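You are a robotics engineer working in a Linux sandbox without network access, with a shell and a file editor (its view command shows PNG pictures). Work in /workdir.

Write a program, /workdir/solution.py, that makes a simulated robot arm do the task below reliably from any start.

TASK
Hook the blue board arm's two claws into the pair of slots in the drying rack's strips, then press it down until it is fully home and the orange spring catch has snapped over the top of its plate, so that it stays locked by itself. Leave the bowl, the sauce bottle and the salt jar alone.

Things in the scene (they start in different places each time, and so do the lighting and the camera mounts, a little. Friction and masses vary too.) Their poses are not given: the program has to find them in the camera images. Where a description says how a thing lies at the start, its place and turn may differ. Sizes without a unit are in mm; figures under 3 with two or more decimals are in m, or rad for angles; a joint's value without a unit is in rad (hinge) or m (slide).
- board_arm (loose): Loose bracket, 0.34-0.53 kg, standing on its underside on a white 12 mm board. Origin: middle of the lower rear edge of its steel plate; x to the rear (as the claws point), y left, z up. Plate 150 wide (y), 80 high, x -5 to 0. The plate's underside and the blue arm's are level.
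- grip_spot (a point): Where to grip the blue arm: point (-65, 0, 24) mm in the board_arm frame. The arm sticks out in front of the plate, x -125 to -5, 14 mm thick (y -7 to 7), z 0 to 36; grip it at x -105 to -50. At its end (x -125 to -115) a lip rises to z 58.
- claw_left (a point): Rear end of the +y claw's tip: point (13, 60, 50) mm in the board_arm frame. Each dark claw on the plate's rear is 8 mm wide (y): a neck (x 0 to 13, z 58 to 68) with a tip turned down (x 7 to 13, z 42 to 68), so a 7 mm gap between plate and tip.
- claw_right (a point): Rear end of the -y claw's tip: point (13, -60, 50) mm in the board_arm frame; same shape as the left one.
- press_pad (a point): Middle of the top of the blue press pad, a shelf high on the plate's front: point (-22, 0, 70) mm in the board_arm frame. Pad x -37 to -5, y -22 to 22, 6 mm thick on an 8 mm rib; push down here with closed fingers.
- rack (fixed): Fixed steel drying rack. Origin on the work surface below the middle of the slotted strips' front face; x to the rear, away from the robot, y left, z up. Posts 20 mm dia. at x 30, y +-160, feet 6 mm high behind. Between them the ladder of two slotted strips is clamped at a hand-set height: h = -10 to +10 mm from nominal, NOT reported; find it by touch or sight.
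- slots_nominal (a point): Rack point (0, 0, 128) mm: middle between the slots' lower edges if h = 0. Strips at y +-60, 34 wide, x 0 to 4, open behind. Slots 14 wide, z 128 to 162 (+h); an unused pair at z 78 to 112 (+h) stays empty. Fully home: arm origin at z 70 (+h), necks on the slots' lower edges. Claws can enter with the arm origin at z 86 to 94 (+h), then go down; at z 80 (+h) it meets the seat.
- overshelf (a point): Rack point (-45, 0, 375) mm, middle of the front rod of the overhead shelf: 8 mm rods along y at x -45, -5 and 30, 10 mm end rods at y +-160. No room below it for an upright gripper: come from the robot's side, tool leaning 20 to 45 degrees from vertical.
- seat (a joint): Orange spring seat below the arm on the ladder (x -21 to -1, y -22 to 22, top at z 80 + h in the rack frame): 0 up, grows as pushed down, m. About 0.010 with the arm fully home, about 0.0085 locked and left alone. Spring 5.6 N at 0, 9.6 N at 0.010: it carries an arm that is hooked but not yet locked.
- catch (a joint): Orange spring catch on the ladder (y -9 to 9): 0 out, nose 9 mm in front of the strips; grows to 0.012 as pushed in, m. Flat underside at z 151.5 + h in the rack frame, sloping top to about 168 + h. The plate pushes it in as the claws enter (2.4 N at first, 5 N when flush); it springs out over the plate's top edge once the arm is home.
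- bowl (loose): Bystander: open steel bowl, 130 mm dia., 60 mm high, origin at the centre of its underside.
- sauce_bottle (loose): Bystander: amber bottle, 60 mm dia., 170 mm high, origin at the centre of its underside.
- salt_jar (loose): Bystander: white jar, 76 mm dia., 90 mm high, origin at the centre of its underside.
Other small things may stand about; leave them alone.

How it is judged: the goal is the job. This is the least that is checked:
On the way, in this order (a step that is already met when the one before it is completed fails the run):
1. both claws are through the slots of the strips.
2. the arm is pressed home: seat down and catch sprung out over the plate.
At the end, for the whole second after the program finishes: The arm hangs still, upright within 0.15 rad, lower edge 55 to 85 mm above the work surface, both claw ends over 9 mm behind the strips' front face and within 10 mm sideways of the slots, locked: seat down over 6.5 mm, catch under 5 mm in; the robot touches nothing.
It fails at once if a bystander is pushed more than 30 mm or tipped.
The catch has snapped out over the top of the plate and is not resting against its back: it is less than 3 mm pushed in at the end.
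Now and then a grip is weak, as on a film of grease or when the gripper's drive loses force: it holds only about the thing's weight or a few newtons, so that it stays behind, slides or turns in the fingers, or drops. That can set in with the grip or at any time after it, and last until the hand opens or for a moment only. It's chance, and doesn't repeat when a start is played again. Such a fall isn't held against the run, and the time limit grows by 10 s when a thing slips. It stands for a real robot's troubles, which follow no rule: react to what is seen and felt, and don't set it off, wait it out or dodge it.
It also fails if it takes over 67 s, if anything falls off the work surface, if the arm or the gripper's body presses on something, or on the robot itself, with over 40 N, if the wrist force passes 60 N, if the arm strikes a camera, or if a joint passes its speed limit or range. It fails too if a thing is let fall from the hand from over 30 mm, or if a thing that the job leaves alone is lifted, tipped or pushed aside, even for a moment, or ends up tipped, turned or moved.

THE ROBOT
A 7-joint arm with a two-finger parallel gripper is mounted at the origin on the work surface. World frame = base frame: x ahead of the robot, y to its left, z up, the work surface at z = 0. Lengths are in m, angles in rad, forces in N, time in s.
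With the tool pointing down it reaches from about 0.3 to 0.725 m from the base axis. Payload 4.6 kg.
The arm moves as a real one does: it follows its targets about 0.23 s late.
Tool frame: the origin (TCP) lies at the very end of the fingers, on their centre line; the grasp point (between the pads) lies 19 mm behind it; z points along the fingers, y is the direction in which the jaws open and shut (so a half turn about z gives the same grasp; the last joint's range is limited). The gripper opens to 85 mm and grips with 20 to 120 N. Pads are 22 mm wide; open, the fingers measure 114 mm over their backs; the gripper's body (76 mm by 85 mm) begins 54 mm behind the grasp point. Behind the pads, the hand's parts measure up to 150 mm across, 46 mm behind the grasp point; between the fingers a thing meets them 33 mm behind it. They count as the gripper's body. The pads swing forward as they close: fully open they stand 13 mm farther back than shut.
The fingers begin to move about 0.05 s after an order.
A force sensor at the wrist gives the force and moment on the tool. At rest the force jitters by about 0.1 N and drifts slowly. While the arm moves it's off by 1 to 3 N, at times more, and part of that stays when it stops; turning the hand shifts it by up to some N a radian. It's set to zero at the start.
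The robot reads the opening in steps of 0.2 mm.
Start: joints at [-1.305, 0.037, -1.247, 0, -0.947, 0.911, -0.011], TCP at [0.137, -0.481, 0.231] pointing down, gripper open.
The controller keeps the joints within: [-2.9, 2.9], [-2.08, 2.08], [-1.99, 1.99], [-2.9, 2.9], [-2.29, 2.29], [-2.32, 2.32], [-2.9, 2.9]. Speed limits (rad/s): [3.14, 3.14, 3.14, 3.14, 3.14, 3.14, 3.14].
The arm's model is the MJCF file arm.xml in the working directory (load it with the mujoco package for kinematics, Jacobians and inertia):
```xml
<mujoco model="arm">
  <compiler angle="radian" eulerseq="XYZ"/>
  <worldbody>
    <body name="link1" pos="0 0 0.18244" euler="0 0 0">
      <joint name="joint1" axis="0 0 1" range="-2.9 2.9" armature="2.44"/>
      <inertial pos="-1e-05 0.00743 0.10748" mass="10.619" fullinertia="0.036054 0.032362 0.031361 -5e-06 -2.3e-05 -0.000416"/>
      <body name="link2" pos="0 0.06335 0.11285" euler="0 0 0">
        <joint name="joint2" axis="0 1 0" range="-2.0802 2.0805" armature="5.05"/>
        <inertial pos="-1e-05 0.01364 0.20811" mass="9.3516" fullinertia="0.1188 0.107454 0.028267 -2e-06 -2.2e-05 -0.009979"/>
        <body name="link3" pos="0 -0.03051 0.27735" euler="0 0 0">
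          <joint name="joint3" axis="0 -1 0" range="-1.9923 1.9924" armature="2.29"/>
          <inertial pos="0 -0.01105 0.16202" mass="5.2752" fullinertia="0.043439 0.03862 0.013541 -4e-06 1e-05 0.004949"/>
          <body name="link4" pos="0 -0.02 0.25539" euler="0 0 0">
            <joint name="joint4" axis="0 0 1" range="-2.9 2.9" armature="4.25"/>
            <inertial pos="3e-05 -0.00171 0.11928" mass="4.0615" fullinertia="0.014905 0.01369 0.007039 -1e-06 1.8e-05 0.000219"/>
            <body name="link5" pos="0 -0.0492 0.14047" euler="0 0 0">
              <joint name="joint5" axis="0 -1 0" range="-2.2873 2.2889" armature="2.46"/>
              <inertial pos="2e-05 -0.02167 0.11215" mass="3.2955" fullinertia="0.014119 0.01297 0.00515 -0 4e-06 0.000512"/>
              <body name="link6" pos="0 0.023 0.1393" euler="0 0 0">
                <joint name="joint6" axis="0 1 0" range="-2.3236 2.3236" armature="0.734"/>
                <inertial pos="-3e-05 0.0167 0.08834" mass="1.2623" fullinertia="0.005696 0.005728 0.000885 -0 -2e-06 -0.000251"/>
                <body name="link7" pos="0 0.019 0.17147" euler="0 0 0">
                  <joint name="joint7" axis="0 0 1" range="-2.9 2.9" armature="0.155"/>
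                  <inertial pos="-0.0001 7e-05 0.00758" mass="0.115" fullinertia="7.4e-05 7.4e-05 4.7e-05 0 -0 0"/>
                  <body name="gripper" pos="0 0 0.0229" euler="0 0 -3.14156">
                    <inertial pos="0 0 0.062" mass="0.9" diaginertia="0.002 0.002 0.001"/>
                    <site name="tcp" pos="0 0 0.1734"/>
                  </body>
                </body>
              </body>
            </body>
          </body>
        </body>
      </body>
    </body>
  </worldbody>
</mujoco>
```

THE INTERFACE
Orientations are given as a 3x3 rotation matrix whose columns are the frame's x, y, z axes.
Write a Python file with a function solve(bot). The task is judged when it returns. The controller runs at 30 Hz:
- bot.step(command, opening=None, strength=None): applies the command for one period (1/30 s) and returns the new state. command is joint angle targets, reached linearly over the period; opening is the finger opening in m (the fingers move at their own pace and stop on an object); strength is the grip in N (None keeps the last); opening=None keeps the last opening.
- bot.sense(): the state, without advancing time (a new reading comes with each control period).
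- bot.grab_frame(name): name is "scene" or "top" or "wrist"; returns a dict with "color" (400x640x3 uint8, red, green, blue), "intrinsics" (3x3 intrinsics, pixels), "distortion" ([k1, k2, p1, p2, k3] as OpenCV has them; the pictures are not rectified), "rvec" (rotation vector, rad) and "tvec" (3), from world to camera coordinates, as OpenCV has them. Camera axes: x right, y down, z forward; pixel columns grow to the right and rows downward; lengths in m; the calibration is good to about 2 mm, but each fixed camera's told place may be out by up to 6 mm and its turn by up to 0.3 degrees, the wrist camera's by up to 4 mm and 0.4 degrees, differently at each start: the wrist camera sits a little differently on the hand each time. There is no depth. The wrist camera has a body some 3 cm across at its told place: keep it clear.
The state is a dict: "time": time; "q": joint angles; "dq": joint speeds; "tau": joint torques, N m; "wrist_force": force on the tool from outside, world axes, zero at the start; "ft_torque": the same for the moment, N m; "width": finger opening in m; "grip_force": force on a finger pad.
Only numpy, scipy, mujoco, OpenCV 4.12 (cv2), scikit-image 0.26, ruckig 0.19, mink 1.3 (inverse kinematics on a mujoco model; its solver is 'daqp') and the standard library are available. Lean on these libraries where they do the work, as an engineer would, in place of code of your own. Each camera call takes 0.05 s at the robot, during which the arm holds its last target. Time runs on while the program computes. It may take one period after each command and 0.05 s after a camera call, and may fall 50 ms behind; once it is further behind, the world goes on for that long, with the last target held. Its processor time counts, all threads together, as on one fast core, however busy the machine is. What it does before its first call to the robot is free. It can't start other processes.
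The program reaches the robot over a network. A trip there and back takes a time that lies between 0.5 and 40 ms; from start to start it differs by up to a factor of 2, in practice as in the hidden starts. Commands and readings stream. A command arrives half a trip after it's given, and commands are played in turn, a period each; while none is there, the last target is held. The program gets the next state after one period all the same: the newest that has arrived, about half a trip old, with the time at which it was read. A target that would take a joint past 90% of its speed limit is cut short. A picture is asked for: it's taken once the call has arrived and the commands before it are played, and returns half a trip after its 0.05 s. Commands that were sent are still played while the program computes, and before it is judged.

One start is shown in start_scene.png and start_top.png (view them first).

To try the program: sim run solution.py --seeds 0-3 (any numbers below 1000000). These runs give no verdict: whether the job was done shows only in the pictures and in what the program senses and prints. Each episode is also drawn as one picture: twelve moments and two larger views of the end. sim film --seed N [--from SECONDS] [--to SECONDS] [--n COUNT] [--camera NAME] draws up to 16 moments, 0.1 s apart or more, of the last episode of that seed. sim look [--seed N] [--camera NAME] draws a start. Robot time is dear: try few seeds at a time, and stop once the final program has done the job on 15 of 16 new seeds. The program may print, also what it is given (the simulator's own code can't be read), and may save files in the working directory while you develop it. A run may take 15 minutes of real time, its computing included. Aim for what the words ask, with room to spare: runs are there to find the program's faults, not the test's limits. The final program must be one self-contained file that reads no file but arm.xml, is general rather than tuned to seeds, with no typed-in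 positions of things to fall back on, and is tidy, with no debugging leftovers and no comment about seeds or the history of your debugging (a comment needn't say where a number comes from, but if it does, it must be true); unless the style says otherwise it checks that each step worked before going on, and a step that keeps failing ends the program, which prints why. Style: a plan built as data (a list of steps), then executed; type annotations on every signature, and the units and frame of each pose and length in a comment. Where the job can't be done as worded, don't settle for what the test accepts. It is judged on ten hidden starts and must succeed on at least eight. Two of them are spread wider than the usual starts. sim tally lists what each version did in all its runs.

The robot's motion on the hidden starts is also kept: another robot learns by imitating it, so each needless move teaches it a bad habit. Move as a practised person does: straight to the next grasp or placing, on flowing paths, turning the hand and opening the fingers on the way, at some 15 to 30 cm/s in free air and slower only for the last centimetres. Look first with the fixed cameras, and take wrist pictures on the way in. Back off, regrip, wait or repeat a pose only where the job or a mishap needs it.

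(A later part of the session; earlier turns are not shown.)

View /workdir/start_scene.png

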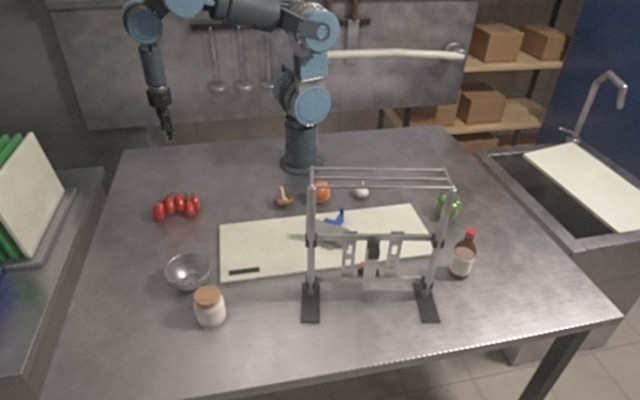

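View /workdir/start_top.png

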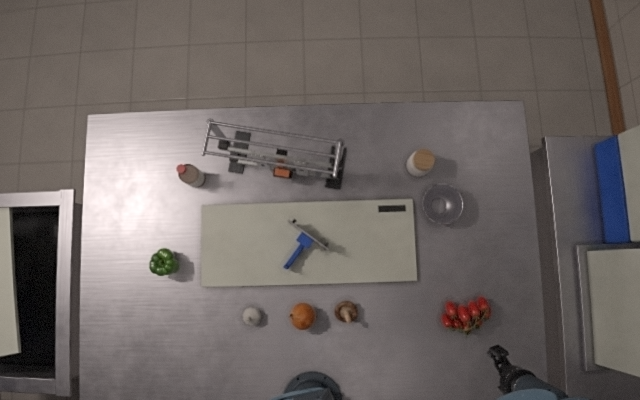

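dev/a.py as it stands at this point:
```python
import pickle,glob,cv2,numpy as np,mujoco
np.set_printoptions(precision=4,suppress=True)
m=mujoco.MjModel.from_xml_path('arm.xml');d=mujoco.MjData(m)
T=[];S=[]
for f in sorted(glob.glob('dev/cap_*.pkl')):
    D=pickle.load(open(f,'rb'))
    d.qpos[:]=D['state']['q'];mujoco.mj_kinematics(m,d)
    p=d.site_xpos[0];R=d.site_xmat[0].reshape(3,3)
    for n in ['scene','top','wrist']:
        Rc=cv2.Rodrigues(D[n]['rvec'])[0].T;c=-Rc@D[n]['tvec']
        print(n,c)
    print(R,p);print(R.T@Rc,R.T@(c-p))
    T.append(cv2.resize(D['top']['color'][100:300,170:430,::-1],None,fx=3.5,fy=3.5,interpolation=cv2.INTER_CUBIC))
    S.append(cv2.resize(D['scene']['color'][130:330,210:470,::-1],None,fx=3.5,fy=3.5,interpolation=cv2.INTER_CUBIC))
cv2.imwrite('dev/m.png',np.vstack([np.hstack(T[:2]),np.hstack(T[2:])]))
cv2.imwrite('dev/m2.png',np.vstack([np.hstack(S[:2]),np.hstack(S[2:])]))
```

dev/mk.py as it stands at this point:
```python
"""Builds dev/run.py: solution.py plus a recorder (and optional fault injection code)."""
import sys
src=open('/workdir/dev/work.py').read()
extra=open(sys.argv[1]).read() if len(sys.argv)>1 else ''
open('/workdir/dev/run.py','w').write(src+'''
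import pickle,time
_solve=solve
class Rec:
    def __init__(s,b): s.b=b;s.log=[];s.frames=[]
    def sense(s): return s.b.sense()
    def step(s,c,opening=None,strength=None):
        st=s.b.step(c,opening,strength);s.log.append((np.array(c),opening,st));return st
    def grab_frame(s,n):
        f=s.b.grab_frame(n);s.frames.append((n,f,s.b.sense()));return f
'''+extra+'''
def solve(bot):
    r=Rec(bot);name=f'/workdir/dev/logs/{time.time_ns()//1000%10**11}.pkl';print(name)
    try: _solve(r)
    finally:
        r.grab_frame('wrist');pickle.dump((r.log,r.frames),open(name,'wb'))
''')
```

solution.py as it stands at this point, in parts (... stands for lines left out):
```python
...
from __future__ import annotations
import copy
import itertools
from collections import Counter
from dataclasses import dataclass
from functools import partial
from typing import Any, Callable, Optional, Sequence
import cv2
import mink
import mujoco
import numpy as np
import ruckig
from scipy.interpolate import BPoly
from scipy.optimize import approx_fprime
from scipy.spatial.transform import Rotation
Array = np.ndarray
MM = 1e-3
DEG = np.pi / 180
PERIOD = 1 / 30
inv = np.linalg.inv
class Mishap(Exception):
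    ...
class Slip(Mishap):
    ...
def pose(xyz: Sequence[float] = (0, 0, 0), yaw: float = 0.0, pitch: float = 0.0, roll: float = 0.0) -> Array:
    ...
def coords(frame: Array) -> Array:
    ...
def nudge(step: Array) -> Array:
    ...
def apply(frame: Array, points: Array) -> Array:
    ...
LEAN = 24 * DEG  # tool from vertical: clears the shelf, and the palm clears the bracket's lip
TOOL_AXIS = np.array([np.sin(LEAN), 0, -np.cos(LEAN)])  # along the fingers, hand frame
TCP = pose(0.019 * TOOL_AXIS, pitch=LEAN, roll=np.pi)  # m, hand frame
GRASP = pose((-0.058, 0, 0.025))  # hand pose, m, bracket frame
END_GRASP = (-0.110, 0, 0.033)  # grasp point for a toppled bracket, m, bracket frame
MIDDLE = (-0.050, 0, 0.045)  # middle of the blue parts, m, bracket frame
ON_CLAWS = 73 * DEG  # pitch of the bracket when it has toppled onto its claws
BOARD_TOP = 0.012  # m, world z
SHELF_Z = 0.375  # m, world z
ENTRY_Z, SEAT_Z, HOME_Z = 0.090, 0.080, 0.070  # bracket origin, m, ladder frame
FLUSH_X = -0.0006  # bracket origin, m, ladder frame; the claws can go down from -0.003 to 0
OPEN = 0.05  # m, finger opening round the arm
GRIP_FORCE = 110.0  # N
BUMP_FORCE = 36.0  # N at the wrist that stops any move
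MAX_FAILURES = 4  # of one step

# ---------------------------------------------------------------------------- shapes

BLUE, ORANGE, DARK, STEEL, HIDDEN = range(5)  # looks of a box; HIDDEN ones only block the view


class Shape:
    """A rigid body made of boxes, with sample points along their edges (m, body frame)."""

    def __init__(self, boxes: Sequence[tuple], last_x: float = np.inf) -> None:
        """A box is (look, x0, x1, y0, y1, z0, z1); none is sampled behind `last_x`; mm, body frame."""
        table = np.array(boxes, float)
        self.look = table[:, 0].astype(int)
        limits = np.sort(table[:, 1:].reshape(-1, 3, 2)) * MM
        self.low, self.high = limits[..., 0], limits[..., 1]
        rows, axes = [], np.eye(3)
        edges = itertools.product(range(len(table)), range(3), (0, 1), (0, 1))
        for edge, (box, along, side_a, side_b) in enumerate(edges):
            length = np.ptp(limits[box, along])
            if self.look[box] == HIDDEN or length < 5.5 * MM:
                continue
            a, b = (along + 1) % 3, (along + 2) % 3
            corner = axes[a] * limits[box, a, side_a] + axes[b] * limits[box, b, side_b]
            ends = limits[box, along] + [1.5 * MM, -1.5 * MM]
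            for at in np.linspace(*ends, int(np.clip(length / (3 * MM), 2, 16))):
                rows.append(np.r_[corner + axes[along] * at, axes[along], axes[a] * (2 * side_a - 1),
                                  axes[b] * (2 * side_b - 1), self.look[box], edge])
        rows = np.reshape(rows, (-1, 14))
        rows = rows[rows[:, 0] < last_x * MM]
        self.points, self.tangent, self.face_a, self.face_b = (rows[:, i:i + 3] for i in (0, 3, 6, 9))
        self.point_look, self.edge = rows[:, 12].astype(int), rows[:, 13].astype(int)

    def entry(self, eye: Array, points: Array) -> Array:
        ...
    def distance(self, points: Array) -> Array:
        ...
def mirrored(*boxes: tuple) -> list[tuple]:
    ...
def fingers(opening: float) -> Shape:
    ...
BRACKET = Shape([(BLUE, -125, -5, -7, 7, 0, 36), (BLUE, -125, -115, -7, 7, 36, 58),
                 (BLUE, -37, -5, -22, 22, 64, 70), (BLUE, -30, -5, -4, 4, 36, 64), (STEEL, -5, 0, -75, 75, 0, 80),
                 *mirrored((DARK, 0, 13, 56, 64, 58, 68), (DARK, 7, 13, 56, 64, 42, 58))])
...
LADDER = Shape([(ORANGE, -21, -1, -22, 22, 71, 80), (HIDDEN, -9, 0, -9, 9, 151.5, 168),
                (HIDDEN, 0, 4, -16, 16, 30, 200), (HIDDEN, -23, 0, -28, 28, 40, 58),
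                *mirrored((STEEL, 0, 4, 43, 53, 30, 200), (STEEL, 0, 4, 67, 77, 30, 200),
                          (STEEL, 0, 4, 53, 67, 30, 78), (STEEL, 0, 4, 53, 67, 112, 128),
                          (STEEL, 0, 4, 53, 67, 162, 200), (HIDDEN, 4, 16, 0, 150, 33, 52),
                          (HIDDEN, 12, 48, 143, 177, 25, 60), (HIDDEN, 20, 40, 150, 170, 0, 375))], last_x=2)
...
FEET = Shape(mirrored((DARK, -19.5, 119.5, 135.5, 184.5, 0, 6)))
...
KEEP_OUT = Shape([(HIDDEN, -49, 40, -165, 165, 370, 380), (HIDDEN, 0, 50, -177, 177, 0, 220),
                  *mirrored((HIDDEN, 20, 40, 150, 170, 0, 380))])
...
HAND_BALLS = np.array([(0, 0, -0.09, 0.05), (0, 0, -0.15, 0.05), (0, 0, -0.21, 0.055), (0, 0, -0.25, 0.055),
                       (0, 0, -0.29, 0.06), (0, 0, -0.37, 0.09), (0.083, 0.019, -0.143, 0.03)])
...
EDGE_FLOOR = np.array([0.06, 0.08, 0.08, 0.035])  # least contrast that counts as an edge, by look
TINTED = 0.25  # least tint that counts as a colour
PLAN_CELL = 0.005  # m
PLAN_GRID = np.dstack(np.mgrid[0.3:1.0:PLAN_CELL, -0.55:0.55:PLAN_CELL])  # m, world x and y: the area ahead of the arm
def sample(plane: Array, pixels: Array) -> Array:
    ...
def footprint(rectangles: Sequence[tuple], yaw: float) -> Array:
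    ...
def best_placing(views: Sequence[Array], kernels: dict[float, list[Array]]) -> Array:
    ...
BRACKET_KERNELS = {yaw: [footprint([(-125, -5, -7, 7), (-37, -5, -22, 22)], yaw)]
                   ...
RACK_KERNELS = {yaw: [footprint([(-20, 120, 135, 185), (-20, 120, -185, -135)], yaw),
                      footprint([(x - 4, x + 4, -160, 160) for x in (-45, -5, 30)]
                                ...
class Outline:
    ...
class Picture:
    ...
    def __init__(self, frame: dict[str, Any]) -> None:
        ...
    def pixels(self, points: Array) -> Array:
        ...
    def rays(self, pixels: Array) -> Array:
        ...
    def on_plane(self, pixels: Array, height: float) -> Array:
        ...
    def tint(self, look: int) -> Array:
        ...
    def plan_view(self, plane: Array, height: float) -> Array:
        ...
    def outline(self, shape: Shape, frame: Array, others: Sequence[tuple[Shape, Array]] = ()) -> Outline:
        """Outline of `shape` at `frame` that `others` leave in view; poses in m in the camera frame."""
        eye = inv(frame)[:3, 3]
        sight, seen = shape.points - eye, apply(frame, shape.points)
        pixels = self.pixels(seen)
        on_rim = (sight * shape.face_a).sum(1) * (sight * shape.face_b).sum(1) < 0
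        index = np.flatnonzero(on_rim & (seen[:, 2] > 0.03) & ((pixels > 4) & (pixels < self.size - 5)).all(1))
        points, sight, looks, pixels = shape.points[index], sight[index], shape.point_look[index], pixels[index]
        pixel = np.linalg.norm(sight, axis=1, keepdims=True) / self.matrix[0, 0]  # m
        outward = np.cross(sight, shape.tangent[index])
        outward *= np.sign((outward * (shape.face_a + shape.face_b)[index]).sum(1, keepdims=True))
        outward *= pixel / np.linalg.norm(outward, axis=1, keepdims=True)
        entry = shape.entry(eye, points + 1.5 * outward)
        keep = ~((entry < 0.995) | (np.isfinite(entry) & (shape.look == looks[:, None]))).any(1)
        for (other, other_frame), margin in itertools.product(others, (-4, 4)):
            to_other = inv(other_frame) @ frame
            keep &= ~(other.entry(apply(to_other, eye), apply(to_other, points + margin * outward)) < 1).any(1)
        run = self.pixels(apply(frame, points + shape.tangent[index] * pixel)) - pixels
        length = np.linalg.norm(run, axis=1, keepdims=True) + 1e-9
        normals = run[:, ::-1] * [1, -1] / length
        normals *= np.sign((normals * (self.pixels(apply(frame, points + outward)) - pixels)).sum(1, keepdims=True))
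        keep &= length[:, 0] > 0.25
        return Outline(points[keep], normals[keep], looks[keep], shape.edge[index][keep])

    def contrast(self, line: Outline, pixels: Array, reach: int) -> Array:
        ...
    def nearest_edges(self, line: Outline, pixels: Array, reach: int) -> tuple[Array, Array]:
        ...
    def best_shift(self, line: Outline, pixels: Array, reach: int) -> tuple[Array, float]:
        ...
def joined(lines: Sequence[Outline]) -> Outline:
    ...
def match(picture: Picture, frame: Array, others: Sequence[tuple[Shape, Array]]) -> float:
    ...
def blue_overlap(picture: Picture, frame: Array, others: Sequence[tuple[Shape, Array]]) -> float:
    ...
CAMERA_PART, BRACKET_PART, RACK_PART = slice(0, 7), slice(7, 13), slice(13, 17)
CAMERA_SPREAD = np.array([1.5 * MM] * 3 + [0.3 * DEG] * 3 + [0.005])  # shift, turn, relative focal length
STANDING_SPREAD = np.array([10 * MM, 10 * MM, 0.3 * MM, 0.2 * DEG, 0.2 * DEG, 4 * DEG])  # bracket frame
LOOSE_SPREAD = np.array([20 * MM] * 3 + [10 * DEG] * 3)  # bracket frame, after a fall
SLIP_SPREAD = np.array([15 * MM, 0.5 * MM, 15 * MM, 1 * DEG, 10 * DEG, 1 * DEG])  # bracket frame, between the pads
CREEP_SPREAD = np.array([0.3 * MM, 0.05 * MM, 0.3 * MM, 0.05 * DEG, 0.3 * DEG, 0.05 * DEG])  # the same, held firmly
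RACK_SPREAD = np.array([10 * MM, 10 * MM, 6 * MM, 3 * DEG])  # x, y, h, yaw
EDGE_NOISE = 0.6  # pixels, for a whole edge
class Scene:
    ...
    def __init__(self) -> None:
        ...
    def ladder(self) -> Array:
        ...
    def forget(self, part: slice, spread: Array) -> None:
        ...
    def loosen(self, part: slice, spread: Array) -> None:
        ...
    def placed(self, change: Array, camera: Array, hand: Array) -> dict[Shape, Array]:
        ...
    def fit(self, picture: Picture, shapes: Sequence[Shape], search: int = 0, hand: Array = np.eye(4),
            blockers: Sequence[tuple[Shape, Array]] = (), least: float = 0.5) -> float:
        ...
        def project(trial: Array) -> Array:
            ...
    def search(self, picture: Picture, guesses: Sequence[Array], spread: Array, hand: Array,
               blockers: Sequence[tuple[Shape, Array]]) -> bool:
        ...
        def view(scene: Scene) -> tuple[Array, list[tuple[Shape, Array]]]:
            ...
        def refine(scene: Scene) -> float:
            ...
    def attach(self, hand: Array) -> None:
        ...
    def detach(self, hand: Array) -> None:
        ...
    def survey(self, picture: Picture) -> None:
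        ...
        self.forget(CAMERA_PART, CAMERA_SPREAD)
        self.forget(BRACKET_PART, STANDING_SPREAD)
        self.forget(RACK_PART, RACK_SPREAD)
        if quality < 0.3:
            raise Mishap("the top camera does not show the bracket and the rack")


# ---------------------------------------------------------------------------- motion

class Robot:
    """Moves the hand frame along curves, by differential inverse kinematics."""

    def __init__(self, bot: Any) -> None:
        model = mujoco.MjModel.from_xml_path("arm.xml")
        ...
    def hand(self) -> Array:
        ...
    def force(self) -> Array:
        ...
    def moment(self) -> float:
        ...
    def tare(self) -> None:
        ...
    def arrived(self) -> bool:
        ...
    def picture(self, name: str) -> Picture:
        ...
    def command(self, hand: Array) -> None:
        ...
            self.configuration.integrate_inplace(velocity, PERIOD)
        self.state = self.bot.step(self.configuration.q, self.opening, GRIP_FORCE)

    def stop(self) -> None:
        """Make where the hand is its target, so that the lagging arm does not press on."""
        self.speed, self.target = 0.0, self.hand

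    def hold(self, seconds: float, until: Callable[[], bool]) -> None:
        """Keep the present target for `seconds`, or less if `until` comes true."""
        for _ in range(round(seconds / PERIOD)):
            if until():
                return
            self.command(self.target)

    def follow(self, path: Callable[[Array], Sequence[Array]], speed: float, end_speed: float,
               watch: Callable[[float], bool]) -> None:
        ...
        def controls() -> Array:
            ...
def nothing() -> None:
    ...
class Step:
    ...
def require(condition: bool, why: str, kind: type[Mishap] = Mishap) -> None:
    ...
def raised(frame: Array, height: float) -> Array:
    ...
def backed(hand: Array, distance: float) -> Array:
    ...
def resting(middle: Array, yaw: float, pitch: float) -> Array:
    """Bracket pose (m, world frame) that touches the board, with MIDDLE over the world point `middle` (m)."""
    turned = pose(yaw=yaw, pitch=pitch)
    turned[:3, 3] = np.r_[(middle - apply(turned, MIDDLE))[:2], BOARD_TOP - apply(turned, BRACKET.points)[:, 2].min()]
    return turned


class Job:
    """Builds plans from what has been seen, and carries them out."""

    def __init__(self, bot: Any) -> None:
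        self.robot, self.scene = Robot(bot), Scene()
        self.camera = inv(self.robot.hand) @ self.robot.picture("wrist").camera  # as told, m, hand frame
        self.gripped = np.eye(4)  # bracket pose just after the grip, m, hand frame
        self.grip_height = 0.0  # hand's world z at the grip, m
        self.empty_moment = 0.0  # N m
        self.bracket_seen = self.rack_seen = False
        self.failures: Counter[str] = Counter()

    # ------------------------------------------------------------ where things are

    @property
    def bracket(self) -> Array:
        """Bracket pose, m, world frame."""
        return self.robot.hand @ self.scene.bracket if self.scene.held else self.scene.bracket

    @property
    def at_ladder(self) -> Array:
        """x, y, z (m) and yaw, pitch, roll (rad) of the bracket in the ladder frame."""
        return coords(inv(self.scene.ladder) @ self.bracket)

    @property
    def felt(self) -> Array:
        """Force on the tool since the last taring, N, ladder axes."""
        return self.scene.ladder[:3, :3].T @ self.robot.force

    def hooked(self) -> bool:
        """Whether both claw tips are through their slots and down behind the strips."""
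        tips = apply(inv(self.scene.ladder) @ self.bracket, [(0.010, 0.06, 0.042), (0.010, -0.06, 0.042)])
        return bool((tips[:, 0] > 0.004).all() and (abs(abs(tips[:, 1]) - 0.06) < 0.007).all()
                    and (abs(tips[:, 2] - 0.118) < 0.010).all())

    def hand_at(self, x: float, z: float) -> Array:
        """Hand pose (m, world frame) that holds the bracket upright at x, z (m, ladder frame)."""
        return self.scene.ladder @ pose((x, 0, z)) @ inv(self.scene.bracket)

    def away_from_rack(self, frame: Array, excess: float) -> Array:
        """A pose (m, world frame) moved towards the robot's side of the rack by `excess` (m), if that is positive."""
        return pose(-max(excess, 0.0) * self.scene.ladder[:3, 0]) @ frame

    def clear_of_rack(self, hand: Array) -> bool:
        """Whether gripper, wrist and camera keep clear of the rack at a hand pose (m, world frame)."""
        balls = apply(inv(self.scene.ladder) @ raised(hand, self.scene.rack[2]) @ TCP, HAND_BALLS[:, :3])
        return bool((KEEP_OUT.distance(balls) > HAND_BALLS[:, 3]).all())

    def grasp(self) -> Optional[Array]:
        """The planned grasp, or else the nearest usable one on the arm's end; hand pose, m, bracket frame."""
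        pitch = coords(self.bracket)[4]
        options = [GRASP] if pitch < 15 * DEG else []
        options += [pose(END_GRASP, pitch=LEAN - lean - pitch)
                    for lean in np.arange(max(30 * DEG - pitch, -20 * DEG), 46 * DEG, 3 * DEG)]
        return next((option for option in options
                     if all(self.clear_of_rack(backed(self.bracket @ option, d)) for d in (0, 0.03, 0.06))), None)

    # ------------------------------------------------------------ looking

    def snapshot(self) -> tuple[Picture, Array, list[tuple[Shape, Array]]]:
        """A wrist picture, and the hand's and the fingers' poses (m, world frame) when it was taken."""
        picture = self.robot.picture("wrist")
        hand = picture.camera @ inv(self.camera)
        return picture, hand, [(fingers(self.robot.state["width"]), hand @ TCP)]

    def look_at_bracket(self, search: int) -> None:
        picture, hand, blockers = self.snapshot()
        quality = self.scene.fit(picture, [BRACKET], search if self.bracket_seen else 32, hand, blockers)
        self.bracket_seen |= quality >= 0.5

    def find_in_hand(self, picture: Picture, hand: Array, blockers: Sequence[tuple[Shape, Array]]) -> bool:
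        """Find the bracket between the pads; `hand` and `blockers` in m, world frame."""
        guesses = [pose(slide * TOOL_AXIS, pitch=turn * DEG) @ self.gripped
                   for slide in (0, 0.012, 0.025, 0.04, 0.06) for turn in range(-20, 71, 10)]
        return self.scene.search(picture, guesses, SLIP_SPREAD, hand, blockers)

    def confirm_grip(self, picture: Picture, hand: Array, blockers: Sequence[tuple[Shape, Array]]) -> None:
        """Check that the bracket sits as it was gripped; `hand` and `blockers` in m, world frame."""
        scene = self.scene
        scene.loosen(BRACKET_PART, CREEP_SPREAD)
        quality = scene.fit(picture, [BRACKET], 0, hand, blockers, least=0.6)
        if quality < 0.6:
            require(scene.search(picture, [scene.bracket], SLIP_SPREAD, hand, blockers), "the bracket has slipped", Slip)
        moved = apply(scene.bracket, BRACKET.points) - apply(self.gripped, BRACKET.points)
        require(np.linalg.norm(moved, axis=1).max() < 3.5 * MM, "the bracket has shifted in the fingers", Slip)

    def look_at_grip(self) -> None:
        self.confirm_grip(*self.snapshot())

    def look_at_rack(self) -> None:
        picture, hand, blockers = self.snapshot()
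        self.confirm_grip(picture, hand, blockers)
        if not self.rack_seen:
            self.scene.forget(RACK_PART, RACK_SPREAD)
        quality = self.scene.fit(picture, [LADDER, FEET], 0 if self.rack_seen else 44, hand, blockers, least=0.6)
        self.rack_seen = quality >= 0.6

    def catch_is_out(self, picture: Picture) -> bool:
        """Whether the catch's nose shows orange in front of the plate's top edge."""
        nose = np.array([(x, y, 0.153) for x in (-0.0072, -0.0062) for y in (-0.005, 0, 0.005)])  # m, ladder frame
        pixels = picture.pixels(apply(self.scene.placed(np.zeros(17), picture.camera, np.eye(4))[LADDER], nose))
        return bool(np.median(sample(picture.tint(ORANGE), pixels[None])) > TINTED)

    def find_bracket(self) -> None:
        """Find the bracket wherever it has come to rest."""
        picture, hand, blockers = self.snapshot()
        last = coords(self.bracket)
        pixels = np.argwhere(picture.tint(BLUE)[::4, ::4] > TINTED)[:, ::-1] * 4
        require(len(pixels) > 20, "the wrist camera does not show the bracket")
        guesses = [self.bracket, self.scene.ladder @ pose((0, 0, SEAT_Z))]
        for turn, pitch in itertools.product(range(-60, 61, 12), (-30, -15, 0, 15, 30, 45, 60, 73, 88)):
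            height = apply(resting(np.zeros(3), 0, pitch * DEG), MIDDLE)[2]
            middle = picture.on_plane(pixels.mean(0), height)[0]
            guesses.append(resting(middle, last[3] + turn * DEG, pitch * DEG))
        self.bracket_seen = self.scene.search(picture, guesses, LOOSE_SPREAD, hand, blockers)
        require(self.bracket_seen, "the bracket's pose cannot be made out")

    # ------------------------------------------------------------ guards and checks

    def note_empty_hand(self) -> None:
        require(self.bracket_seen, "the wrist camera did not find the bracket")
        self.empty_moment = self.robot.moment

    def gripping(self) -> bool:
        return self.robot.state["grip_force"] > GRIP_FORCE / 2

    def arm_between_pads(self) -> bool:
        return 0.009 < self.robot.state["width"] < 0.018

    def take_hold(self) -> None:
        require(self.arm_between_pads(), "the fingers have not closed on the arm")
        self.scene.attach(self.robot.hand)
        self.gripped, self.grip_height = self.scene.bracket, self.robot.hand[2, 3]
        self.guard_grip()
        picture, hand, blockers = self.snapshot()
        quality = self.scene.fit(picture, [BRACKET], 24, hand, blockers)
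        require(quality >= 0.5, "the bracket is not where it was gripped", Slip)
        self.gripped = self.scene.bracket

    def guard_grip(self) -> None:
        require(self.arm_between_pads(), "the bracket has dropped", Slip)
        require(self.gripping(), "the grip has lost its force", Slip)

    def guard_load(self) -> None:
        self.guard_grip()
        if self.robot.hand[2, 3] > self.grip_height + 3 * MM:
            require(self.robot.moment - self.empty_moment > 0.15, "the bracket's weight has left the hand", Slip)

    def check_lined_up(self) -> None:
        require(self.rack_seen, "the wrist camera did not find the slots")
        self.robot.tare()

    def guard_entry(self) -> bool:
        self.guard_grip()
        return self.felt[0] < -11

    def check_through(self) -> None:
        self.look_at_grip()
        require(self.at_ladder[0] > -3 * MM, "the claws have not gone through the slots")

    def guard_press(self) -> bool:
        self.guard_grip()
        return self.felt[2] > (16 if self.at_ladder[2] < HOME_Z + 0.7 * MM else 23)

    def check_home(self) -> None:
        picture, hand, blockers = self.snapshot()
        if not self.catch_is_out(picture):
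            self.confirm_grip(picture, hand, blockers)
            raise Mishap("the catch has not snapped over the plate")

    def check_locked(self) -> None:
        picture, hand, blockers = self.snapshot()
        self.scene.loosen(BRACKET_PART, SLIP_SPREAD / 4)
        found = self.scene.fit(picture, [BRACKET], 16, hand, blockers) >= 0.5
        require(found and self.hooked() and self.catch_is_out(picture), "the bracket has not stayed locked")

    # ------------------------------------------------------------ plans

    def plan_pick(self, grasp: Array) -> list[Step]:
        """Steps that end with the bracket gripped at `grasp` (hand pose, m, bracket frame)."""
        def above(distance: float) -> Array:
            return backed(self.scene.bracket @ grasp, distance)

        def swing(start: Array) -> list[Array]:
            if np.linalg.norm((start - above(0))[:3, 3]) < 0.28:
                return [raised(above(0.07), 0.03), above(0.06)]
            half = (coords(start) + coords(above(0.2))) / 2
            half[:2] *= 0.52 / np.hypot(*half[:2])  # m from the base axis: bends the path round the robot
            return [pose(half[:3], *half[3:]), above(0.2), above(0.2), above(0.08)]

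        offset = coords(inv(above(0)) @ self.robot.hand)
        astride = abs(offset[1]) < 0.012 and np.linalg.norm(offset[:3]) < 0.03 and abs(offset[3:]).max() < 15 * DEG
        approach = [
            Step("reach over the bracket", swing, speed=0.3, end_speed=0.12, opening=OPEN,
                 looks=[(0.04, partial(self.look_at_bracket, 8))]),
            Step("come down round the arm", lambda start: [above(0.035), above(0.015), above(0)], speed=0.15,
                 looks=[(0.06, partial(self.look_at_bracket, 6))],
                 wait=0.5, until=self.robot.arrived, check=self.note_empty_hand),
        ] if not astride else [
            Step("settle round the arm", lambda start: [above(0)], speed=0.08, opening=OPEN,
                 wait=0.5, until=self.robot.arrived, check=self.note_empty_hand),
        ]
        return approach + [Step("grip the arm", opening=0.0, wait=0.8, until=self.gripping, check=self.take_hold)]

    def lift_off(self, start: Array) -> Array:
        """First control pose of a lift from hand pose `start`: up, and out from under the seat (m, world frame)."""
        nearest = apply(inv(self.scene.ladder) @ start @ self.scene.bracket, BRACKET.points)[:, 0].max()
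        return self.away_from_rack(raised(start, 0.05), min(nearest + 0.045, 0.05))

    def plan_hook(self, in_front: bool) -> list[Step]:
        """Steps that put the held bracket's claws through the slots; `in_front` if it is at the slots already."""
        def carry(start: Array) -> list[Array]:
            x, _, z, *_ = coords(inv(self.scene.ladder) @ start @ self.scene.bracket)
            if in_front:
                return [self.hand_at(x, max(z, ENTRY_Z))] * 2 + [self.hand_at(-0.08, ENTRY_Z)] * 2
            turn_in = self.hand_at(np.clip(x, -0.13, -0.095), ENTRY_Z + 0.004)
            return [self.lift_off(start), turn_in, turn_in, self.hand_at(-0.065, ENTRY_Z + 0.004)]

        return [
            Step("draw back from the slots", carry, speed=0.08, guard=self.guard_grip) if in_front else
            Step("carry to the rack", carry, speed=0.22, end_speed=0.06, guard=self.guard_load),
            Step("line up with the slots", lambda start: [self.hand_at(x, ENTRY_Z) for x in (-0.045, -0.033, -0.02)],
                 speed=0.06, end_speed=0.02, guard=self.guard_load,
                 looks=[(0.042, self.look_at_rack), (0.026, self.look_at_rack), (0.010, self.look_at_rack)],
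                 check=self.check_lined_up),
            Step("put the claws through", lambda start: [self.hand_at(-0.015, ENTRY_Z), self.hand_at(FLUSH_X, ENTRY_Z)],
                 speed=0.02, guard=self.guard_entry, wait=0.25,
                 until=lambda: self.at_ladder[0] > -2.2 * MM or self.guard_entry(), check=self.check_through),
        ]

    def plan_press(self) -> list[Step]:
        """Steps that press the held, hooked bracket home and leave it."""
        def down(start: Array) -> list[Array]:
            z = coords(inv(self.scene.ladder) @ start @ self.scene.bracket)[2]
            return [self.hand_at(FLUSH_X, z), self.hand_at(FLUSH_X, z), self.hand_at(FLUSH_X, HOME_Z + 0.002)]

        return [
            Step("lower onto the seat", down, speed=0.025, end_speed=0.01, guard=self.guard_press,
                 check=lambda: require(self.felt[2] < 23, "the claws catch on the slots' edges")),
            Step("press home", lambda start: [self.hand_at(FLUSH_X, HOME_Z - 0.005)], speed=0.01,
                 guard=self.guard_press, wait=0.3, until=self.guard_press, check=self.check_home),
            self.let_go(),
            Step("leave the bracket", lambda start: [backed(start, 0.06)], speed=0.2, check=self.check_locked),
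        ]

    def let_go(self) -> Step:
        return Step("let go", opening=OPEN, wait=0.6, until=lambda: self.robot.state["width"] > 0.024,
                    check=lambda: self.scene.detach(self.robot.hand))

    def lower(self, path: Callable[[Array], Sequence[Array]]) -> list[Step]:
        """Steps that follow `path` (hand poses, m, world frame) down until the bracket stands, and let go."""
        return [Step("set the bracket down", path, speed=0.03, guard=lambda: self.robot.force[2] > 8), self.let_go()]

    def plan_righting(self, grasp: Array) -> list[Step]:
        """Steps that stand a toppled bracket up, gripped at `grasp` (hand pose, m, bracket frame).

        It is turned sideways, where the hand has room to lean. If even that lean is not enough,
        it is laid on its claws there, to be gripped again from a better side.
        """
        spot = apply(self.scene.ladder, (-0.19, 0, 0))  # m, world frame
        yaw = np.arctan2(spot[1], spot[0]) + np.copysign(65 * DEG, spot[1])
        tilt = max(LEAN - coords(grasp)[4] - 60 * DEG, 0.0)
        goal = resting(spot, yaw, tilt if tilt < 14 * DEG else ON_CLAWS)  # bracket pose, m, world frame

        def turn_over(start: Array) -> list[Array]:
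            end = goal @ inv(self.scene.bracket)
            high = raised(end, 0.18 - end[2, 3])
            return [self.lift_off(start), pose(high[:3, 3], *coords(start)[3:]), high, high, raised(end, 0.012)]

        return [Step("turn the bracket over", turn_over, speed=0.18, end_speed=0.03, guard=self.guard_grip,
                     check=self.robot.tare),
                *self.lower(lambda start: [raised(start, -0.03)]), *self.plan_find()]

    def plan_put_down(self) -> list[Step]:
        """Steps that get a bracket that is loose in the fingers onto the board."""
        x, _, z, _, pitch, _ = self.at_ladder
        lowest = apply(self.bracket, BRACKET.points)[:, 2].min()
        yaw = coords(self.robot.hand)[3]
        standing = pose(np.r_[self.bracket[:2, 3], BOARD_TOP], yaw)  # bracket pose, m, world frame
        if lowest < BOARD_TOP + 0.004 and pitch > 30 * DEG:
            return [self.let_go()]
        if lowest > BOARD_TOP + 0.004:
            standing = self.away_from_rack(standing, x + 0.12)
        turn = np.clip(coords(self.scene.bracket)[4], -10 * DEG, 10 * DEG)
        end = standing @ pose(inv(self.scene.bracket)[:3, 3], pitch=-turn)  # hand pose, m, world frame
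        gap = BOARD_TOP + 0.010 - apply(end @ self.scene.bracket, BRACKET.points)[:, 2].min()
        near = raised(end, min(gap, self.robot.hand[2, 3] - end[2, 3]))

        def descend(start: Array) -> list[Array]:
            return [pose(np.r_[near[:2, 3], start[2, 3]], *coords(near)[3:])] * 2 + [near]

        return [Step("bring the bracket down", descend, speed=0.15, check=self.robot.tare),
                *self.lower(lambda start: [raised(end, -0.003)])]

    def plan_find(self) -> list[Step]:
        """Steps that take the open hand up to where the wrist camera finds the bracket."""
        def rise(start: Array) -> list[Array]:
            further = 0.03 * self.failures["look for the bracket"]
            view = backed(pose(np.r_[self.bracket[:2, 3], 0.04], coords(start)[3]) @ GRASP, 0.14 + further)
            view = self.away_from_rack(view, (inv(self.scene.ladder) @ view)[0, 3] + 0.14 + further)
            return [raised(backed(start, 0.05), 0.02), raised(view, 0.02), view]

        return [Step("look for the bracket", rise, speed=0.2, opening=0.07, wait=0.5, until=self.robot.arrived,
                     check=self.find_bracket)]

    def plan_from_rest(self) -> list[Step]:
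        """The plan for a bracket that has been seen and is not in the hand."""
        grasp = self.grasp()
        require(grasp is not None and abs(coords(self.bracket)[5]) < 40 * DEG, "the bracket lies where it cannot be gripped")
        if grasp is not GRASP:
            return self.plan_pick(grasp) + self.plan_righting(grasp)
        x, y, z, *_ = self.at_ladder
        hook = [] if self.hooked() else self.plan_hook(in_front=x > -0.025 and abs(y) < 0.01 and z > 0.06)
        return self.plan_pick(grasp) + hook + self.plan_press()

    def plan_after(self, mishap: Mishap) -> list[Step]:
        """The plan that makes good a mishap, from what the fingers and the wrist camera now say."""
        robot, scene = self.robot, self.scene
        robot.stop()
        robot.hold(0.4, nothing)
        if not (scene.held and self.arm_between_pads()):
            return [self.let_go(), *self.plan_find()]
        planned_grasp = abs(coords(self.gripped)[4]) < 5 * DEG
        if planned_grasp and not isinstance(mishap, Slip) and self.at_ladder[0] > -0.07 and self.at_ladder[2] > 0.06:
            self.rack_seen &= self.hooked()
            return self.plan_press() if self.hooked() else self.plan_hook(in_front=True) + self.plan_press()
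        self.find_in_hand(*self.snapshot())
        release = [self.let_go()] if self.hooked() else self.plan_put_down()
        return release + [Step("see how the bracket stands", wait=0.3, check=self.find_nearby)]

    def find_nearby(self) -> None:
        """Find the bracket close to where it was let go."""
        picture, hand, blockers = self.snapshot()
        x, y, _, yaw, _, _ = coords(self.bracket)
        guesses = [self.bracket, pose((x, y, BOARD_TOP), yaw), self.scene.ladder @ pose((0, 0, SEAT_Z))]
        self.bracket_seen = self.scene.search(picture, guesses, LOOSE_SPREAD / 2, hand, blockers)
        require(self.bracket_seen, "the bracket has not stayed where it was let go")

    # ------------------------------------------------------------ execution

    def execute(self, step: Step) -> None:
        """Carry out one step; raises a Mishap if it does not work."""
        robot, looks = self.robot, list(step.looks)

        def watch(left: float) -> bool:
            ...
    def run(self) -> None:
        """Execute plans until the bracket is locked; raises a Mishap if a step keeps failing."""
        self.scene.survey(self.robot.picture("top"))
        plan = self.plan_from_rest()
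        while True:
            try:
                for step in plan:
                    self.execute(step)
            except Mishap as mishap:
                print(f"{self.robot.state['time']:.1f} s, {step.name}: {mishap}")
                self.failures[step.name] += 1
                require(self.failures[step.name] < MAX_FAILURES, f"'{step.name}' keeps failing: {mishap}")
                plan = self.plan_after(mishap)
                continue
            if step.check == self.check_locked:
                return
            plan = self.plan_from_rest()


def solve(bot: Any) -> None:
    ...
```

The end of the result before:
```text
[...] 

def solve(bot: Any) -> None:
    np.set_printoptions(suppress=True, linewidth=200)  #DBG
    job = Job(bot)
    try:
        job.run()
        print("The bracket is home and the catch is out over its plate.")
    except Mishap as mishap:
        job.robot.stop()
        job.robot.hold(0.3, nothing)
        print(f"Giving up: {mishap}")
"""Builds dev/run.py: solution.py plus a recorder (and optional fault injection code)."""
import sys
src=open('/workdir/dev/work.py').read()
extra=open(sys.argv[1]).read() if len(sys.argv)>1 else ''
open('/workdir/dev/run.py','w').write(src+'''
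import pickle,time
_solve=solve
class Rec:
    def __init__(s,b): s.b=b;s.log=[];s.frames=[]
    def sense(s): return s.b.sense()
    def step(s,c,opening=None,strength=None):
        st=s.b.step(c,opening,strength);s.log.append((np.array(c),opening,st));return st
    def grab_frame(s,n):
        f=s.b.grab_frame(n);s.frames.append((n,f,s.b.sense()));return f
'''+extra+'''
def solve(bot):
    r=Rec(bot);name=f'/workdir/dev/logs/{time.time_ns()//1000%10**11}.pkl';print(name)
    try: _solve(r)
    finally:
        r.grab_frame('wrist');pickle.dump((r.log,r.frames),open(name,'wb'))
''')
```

```bash
cd /workdir && cp dev/work.py dev/work_before_tidy.py && cat > dev/edit1.py <<'EOF'
import re
p='/workdir/dev/work.py'
s=open(p).read()
def rep(a,b,n=1):
    global s
    assert s.count(a)==n,(a,s.count(a))
    s=s.replace(a,b)

rep('FLUSH_X = -0.0006','FLUSH_X = -0.0009')
rep('''        picture, hand, blockers = self.snapshot()
        quality = self.scene.fit(picture, [BRACKET], 32, hand, blockers)
''','''        """Refine the standing bracket's pose from a wrist picture; returns whether its outline was found."""
        picture, hand, blockers = self.snapshot()
        self.scene.loosen(BRACKET_PART, STANDING_SPREAD * [1, 1, 0, 0, 0, 0.1])  # pictures on the move are blurred
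        quality = self.scene.fit(picture, [BRACKET], 32, hand, blockers)
''')
rep('''            view = backed(pose(np.r_[self.bracket[:2, 3], 0.05], coords(start)[3]) @ GRASP, 0.14 + further)
''','''            middle = np.r_[apply(self.bracket, MIDDLE)[:2], 0.075]  # m, world frame
            view = backed(pose(middle, coords(start)[3]), 0.14 + further)
''')

# box appearance: "look" -> "finish"
head,tail=s.split('# ---------------------------------------------------------------------------- motion')
head=head.replace('looks of a box','finishes of a box').replace('point_look','point_finish')
head=re.sub(r'\blooks\b','finishes',head)
head=re.sub(r"\blook\b",'finish',head)
s=head+'# ---------------------------------------------------------------------------- motion'+tail

# move the nearby search to its sections
a=s.index('    def see_nearby(self)');b=s.index('    # ------------------------------------------------------------ execution')
block=s[a:b];s=s[:a]+s[b:]
see,find=block.split('    def find_nearby')
find='    def find_nearby'+find
see=see.replace('-> Step:\n','-> Step:\n        """The step that finds the bracket between the fingers that have just let it go."""\n')
rep('    # ------------------------------------------------------------ guards and checks',find+'    # ------------------------------------------------------------ guards and checks')
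rep('    def set_down(self, floor',see+'    def set_down(self, floor')

rep('until: Callable[[], bool]) -> None:','until: Callable[[], Optional[bool]]) -> None:')
rep('''        self.failures: Counter[str] = Counter()
''','''        self.failures: Counter[str] = Counter()  # by step name
        self.locked = False
''')
rep('''"the bracket has not stayed locked")
''','''"the bracket has not stayed locked")
        self.locked = True
''')
rep('''        plan = self.plan_from_rest()
        while True:
            try:
''','''        plan: list[Step] = []
        while not self.locked:
            plan = plan or self.plan_from_rest()
            try:
''')
rep('''                    self.execute(step)
            except''','''                    self.execute(step)
                plan = []
            except''')
rep('''                plan = self.plan_after(mishap)
                continue
            if step.check == self.check_locked:
                return
            plan = self.plan_from_rest()
''','''                plan = self.plan_after(mishap)
''')
open(p,'w').write(s)
EOF
python dev/edit1.py && grep -n "finish" dev/work.py | head -50; grep -v '#DBG' dev/work.py | awk 'length>120{print NR": "length": "$0}'
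python - <<'EOF'
import ast
t=ast.parse(open('/workdir/dev/work.py').read())
for n in ast.walk(t):
    if isinstance(n,ast.FunctionDef):
        miss=[a.arg for a in n.args.args if a.annotation is None and a.arg!='self']
        if miss or n.returns is None: print('annot',n.name,miss)
        if not ast.get_docstring(n): print('nodoc',n.lineno,n.name)
EOF
```

```text
89:BLUE, ORANGE, DARK, STEEL, HIDDEN = range(5)  # finishes of a box; HIDDEN ones only block the view
96:        """A box is (finish, x0, x1, y0, y1, z0, z1); none is sampled behind `last_x`; mm, body frame."""
98:        self.finish = table[:, 0].astype(int)
105:            if self.finish[box] == HIDDEN or length < 5.5 * MM:
112:                                  axes[b] * (2 * side_b - 1), self.finish[box], edge])
116:        self.point_finish, self.edge = rows[:, 12].astype(int), rows[:, 13].astype(int)
133:    return [(finish, x0, x1, s * y0, s * y1, z0, z1) for finish, x0, x1, y0, y1, z0, z1 in boxes for s in (1, -1)]
164:EDGE_FLOOR = np.array([0.06, 0.08, 0.08, 0.035])  # least contrast that counts as an edge, by finish
165:EDGE_TRUST = np.array([1.0, 1.0, 0.5, 0.3])  # how surely a finish stands out from its background
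209:    finishes: Array
214:    """A camera frame, with an image plane for each finish."""
242:    def tint(self, finish: int) -> Array:
244:        tint = (self.planes[BLUE] if finish == BLUE else -self.planes[BLUE]) / (self.planes[STEEL] + 20)
260:        points, sight, finishes, pixels = shape.points[index], sight[index], shape.point_finish[index], pixels[index]
266:        keep = ~((entry < 0.995) | (np.isfinite(entry) & (shape.finish == finishes[:, None]))).any(1)
275:        return Outline(points[keep], normals[keep], finishes[keep], shape.edge[index][keep])
278:        """Edge strength at -reach..reach pixels along each normal, in units of the finish's floor."""
282:        for finish in np.unique(line.finishes):
283:            rows = line.finishes == finish
284:            profile = sum(sample(self.planes[finish], across[rows] + side * along[rows]) for side in (-1, 0, 1)) / 3
285:            drop = (profile[:, :-2] - profile[:, 2:]) / sample(self.level, across[rows, 1:-1]) / EDGE_FLOOR[finish]
286:            out[rows] = np.abs(drop) if finish == STEEL else drop
309:        for finish in np.unique(line.finishes):
310:            rows = line.finishes == finish
313:            drop = (sample(self.planes[finish], at - across) - sample(self.planes[finish], at + across)) / sample(self.level, at)
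314:            scores += EDGE_TRUST[finish] * np.clip((abs(drop) if finish == STEEL else drop) / EDGE_FLOOR[finish] / 6, 0, 1).sum(0)
321:                     for name in ("points", "normals", "finishes", "edges")))
337:    expected = np.isfinite(depth) & (BRACKET.finish[entry.argmin(1)] == BLUE)
423:                    weight *= np.where(line.finishes == STEEL, 0.1, 1.0)
427:        quality = float(np.average(agreed, weights=EDGE_TRUST[line.finishes]))
173: 123:     return cv2.remap(plane, pixels.astype(np.float32, copy=False), None, cv2.INTER_LINEAR, borderMode=cv2.BORDER_REPLICATE)
313: 129:             drop = (sample(self.planes[finish], at - across) - sample(self.planes[finish], at + across)) / sample(self.level, at)
314: 130:             scores += EDGE_TRUST[finish] * np.clip((abs(drop) if finish == STEEL else drop) / EDGE_FLOOR[finish] / 6, 0, 1).sum(0)
748: 121:             require(scene.search(picture, [scene.bracket], SLIP_SPREAD, hand, blockers), "the bracket has slipped", Slip)
1017: 125:         require(grasp is not None and abs(coords(self.bracket)[5]) < 40 * DEG, "the bracket lies where it cannot be gripped")
nodoc 634 require
nodoc 1090 solve
nodoc 216 __init__
nodoc 359 __init__
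nodoc 506 __init__
nodoc 546 tare
nodoc 549 arrived
nodoc 552 picture
nodoc 659 __init__
nodoc 727 confirm_bracket
nodoc 756 look_at_grip
nodoc 759 look_at_rack
nodoc 799 note_empty_hand
nodoc 805 gripping
nodoc 808 arm_between_pads
nodoc 815 check_free
nodoc 818 take_hold
nodoc 829 guard_grip
nodoc 833 guard_load
nodoc 838 check_lined_up
nodoc 842 guard_entry
nodoc 846 check_through
nodoc 851 guard_press
nodoc 855 check_home
nodoc 863 check_released
nodoc 868 check_locked
nodoc 399 project
nodoc 437 view
nodoc 441 refine
nodoc 587 controls
nodoc 880 above
nodoc 883 swing
nodoc 910 carry
nodoc 932 down
nodoc 956 sink
nodoc 972 turn_over
nodoc 1002 descend
nodoc 1013 rise
nodoc 1057 watch
```

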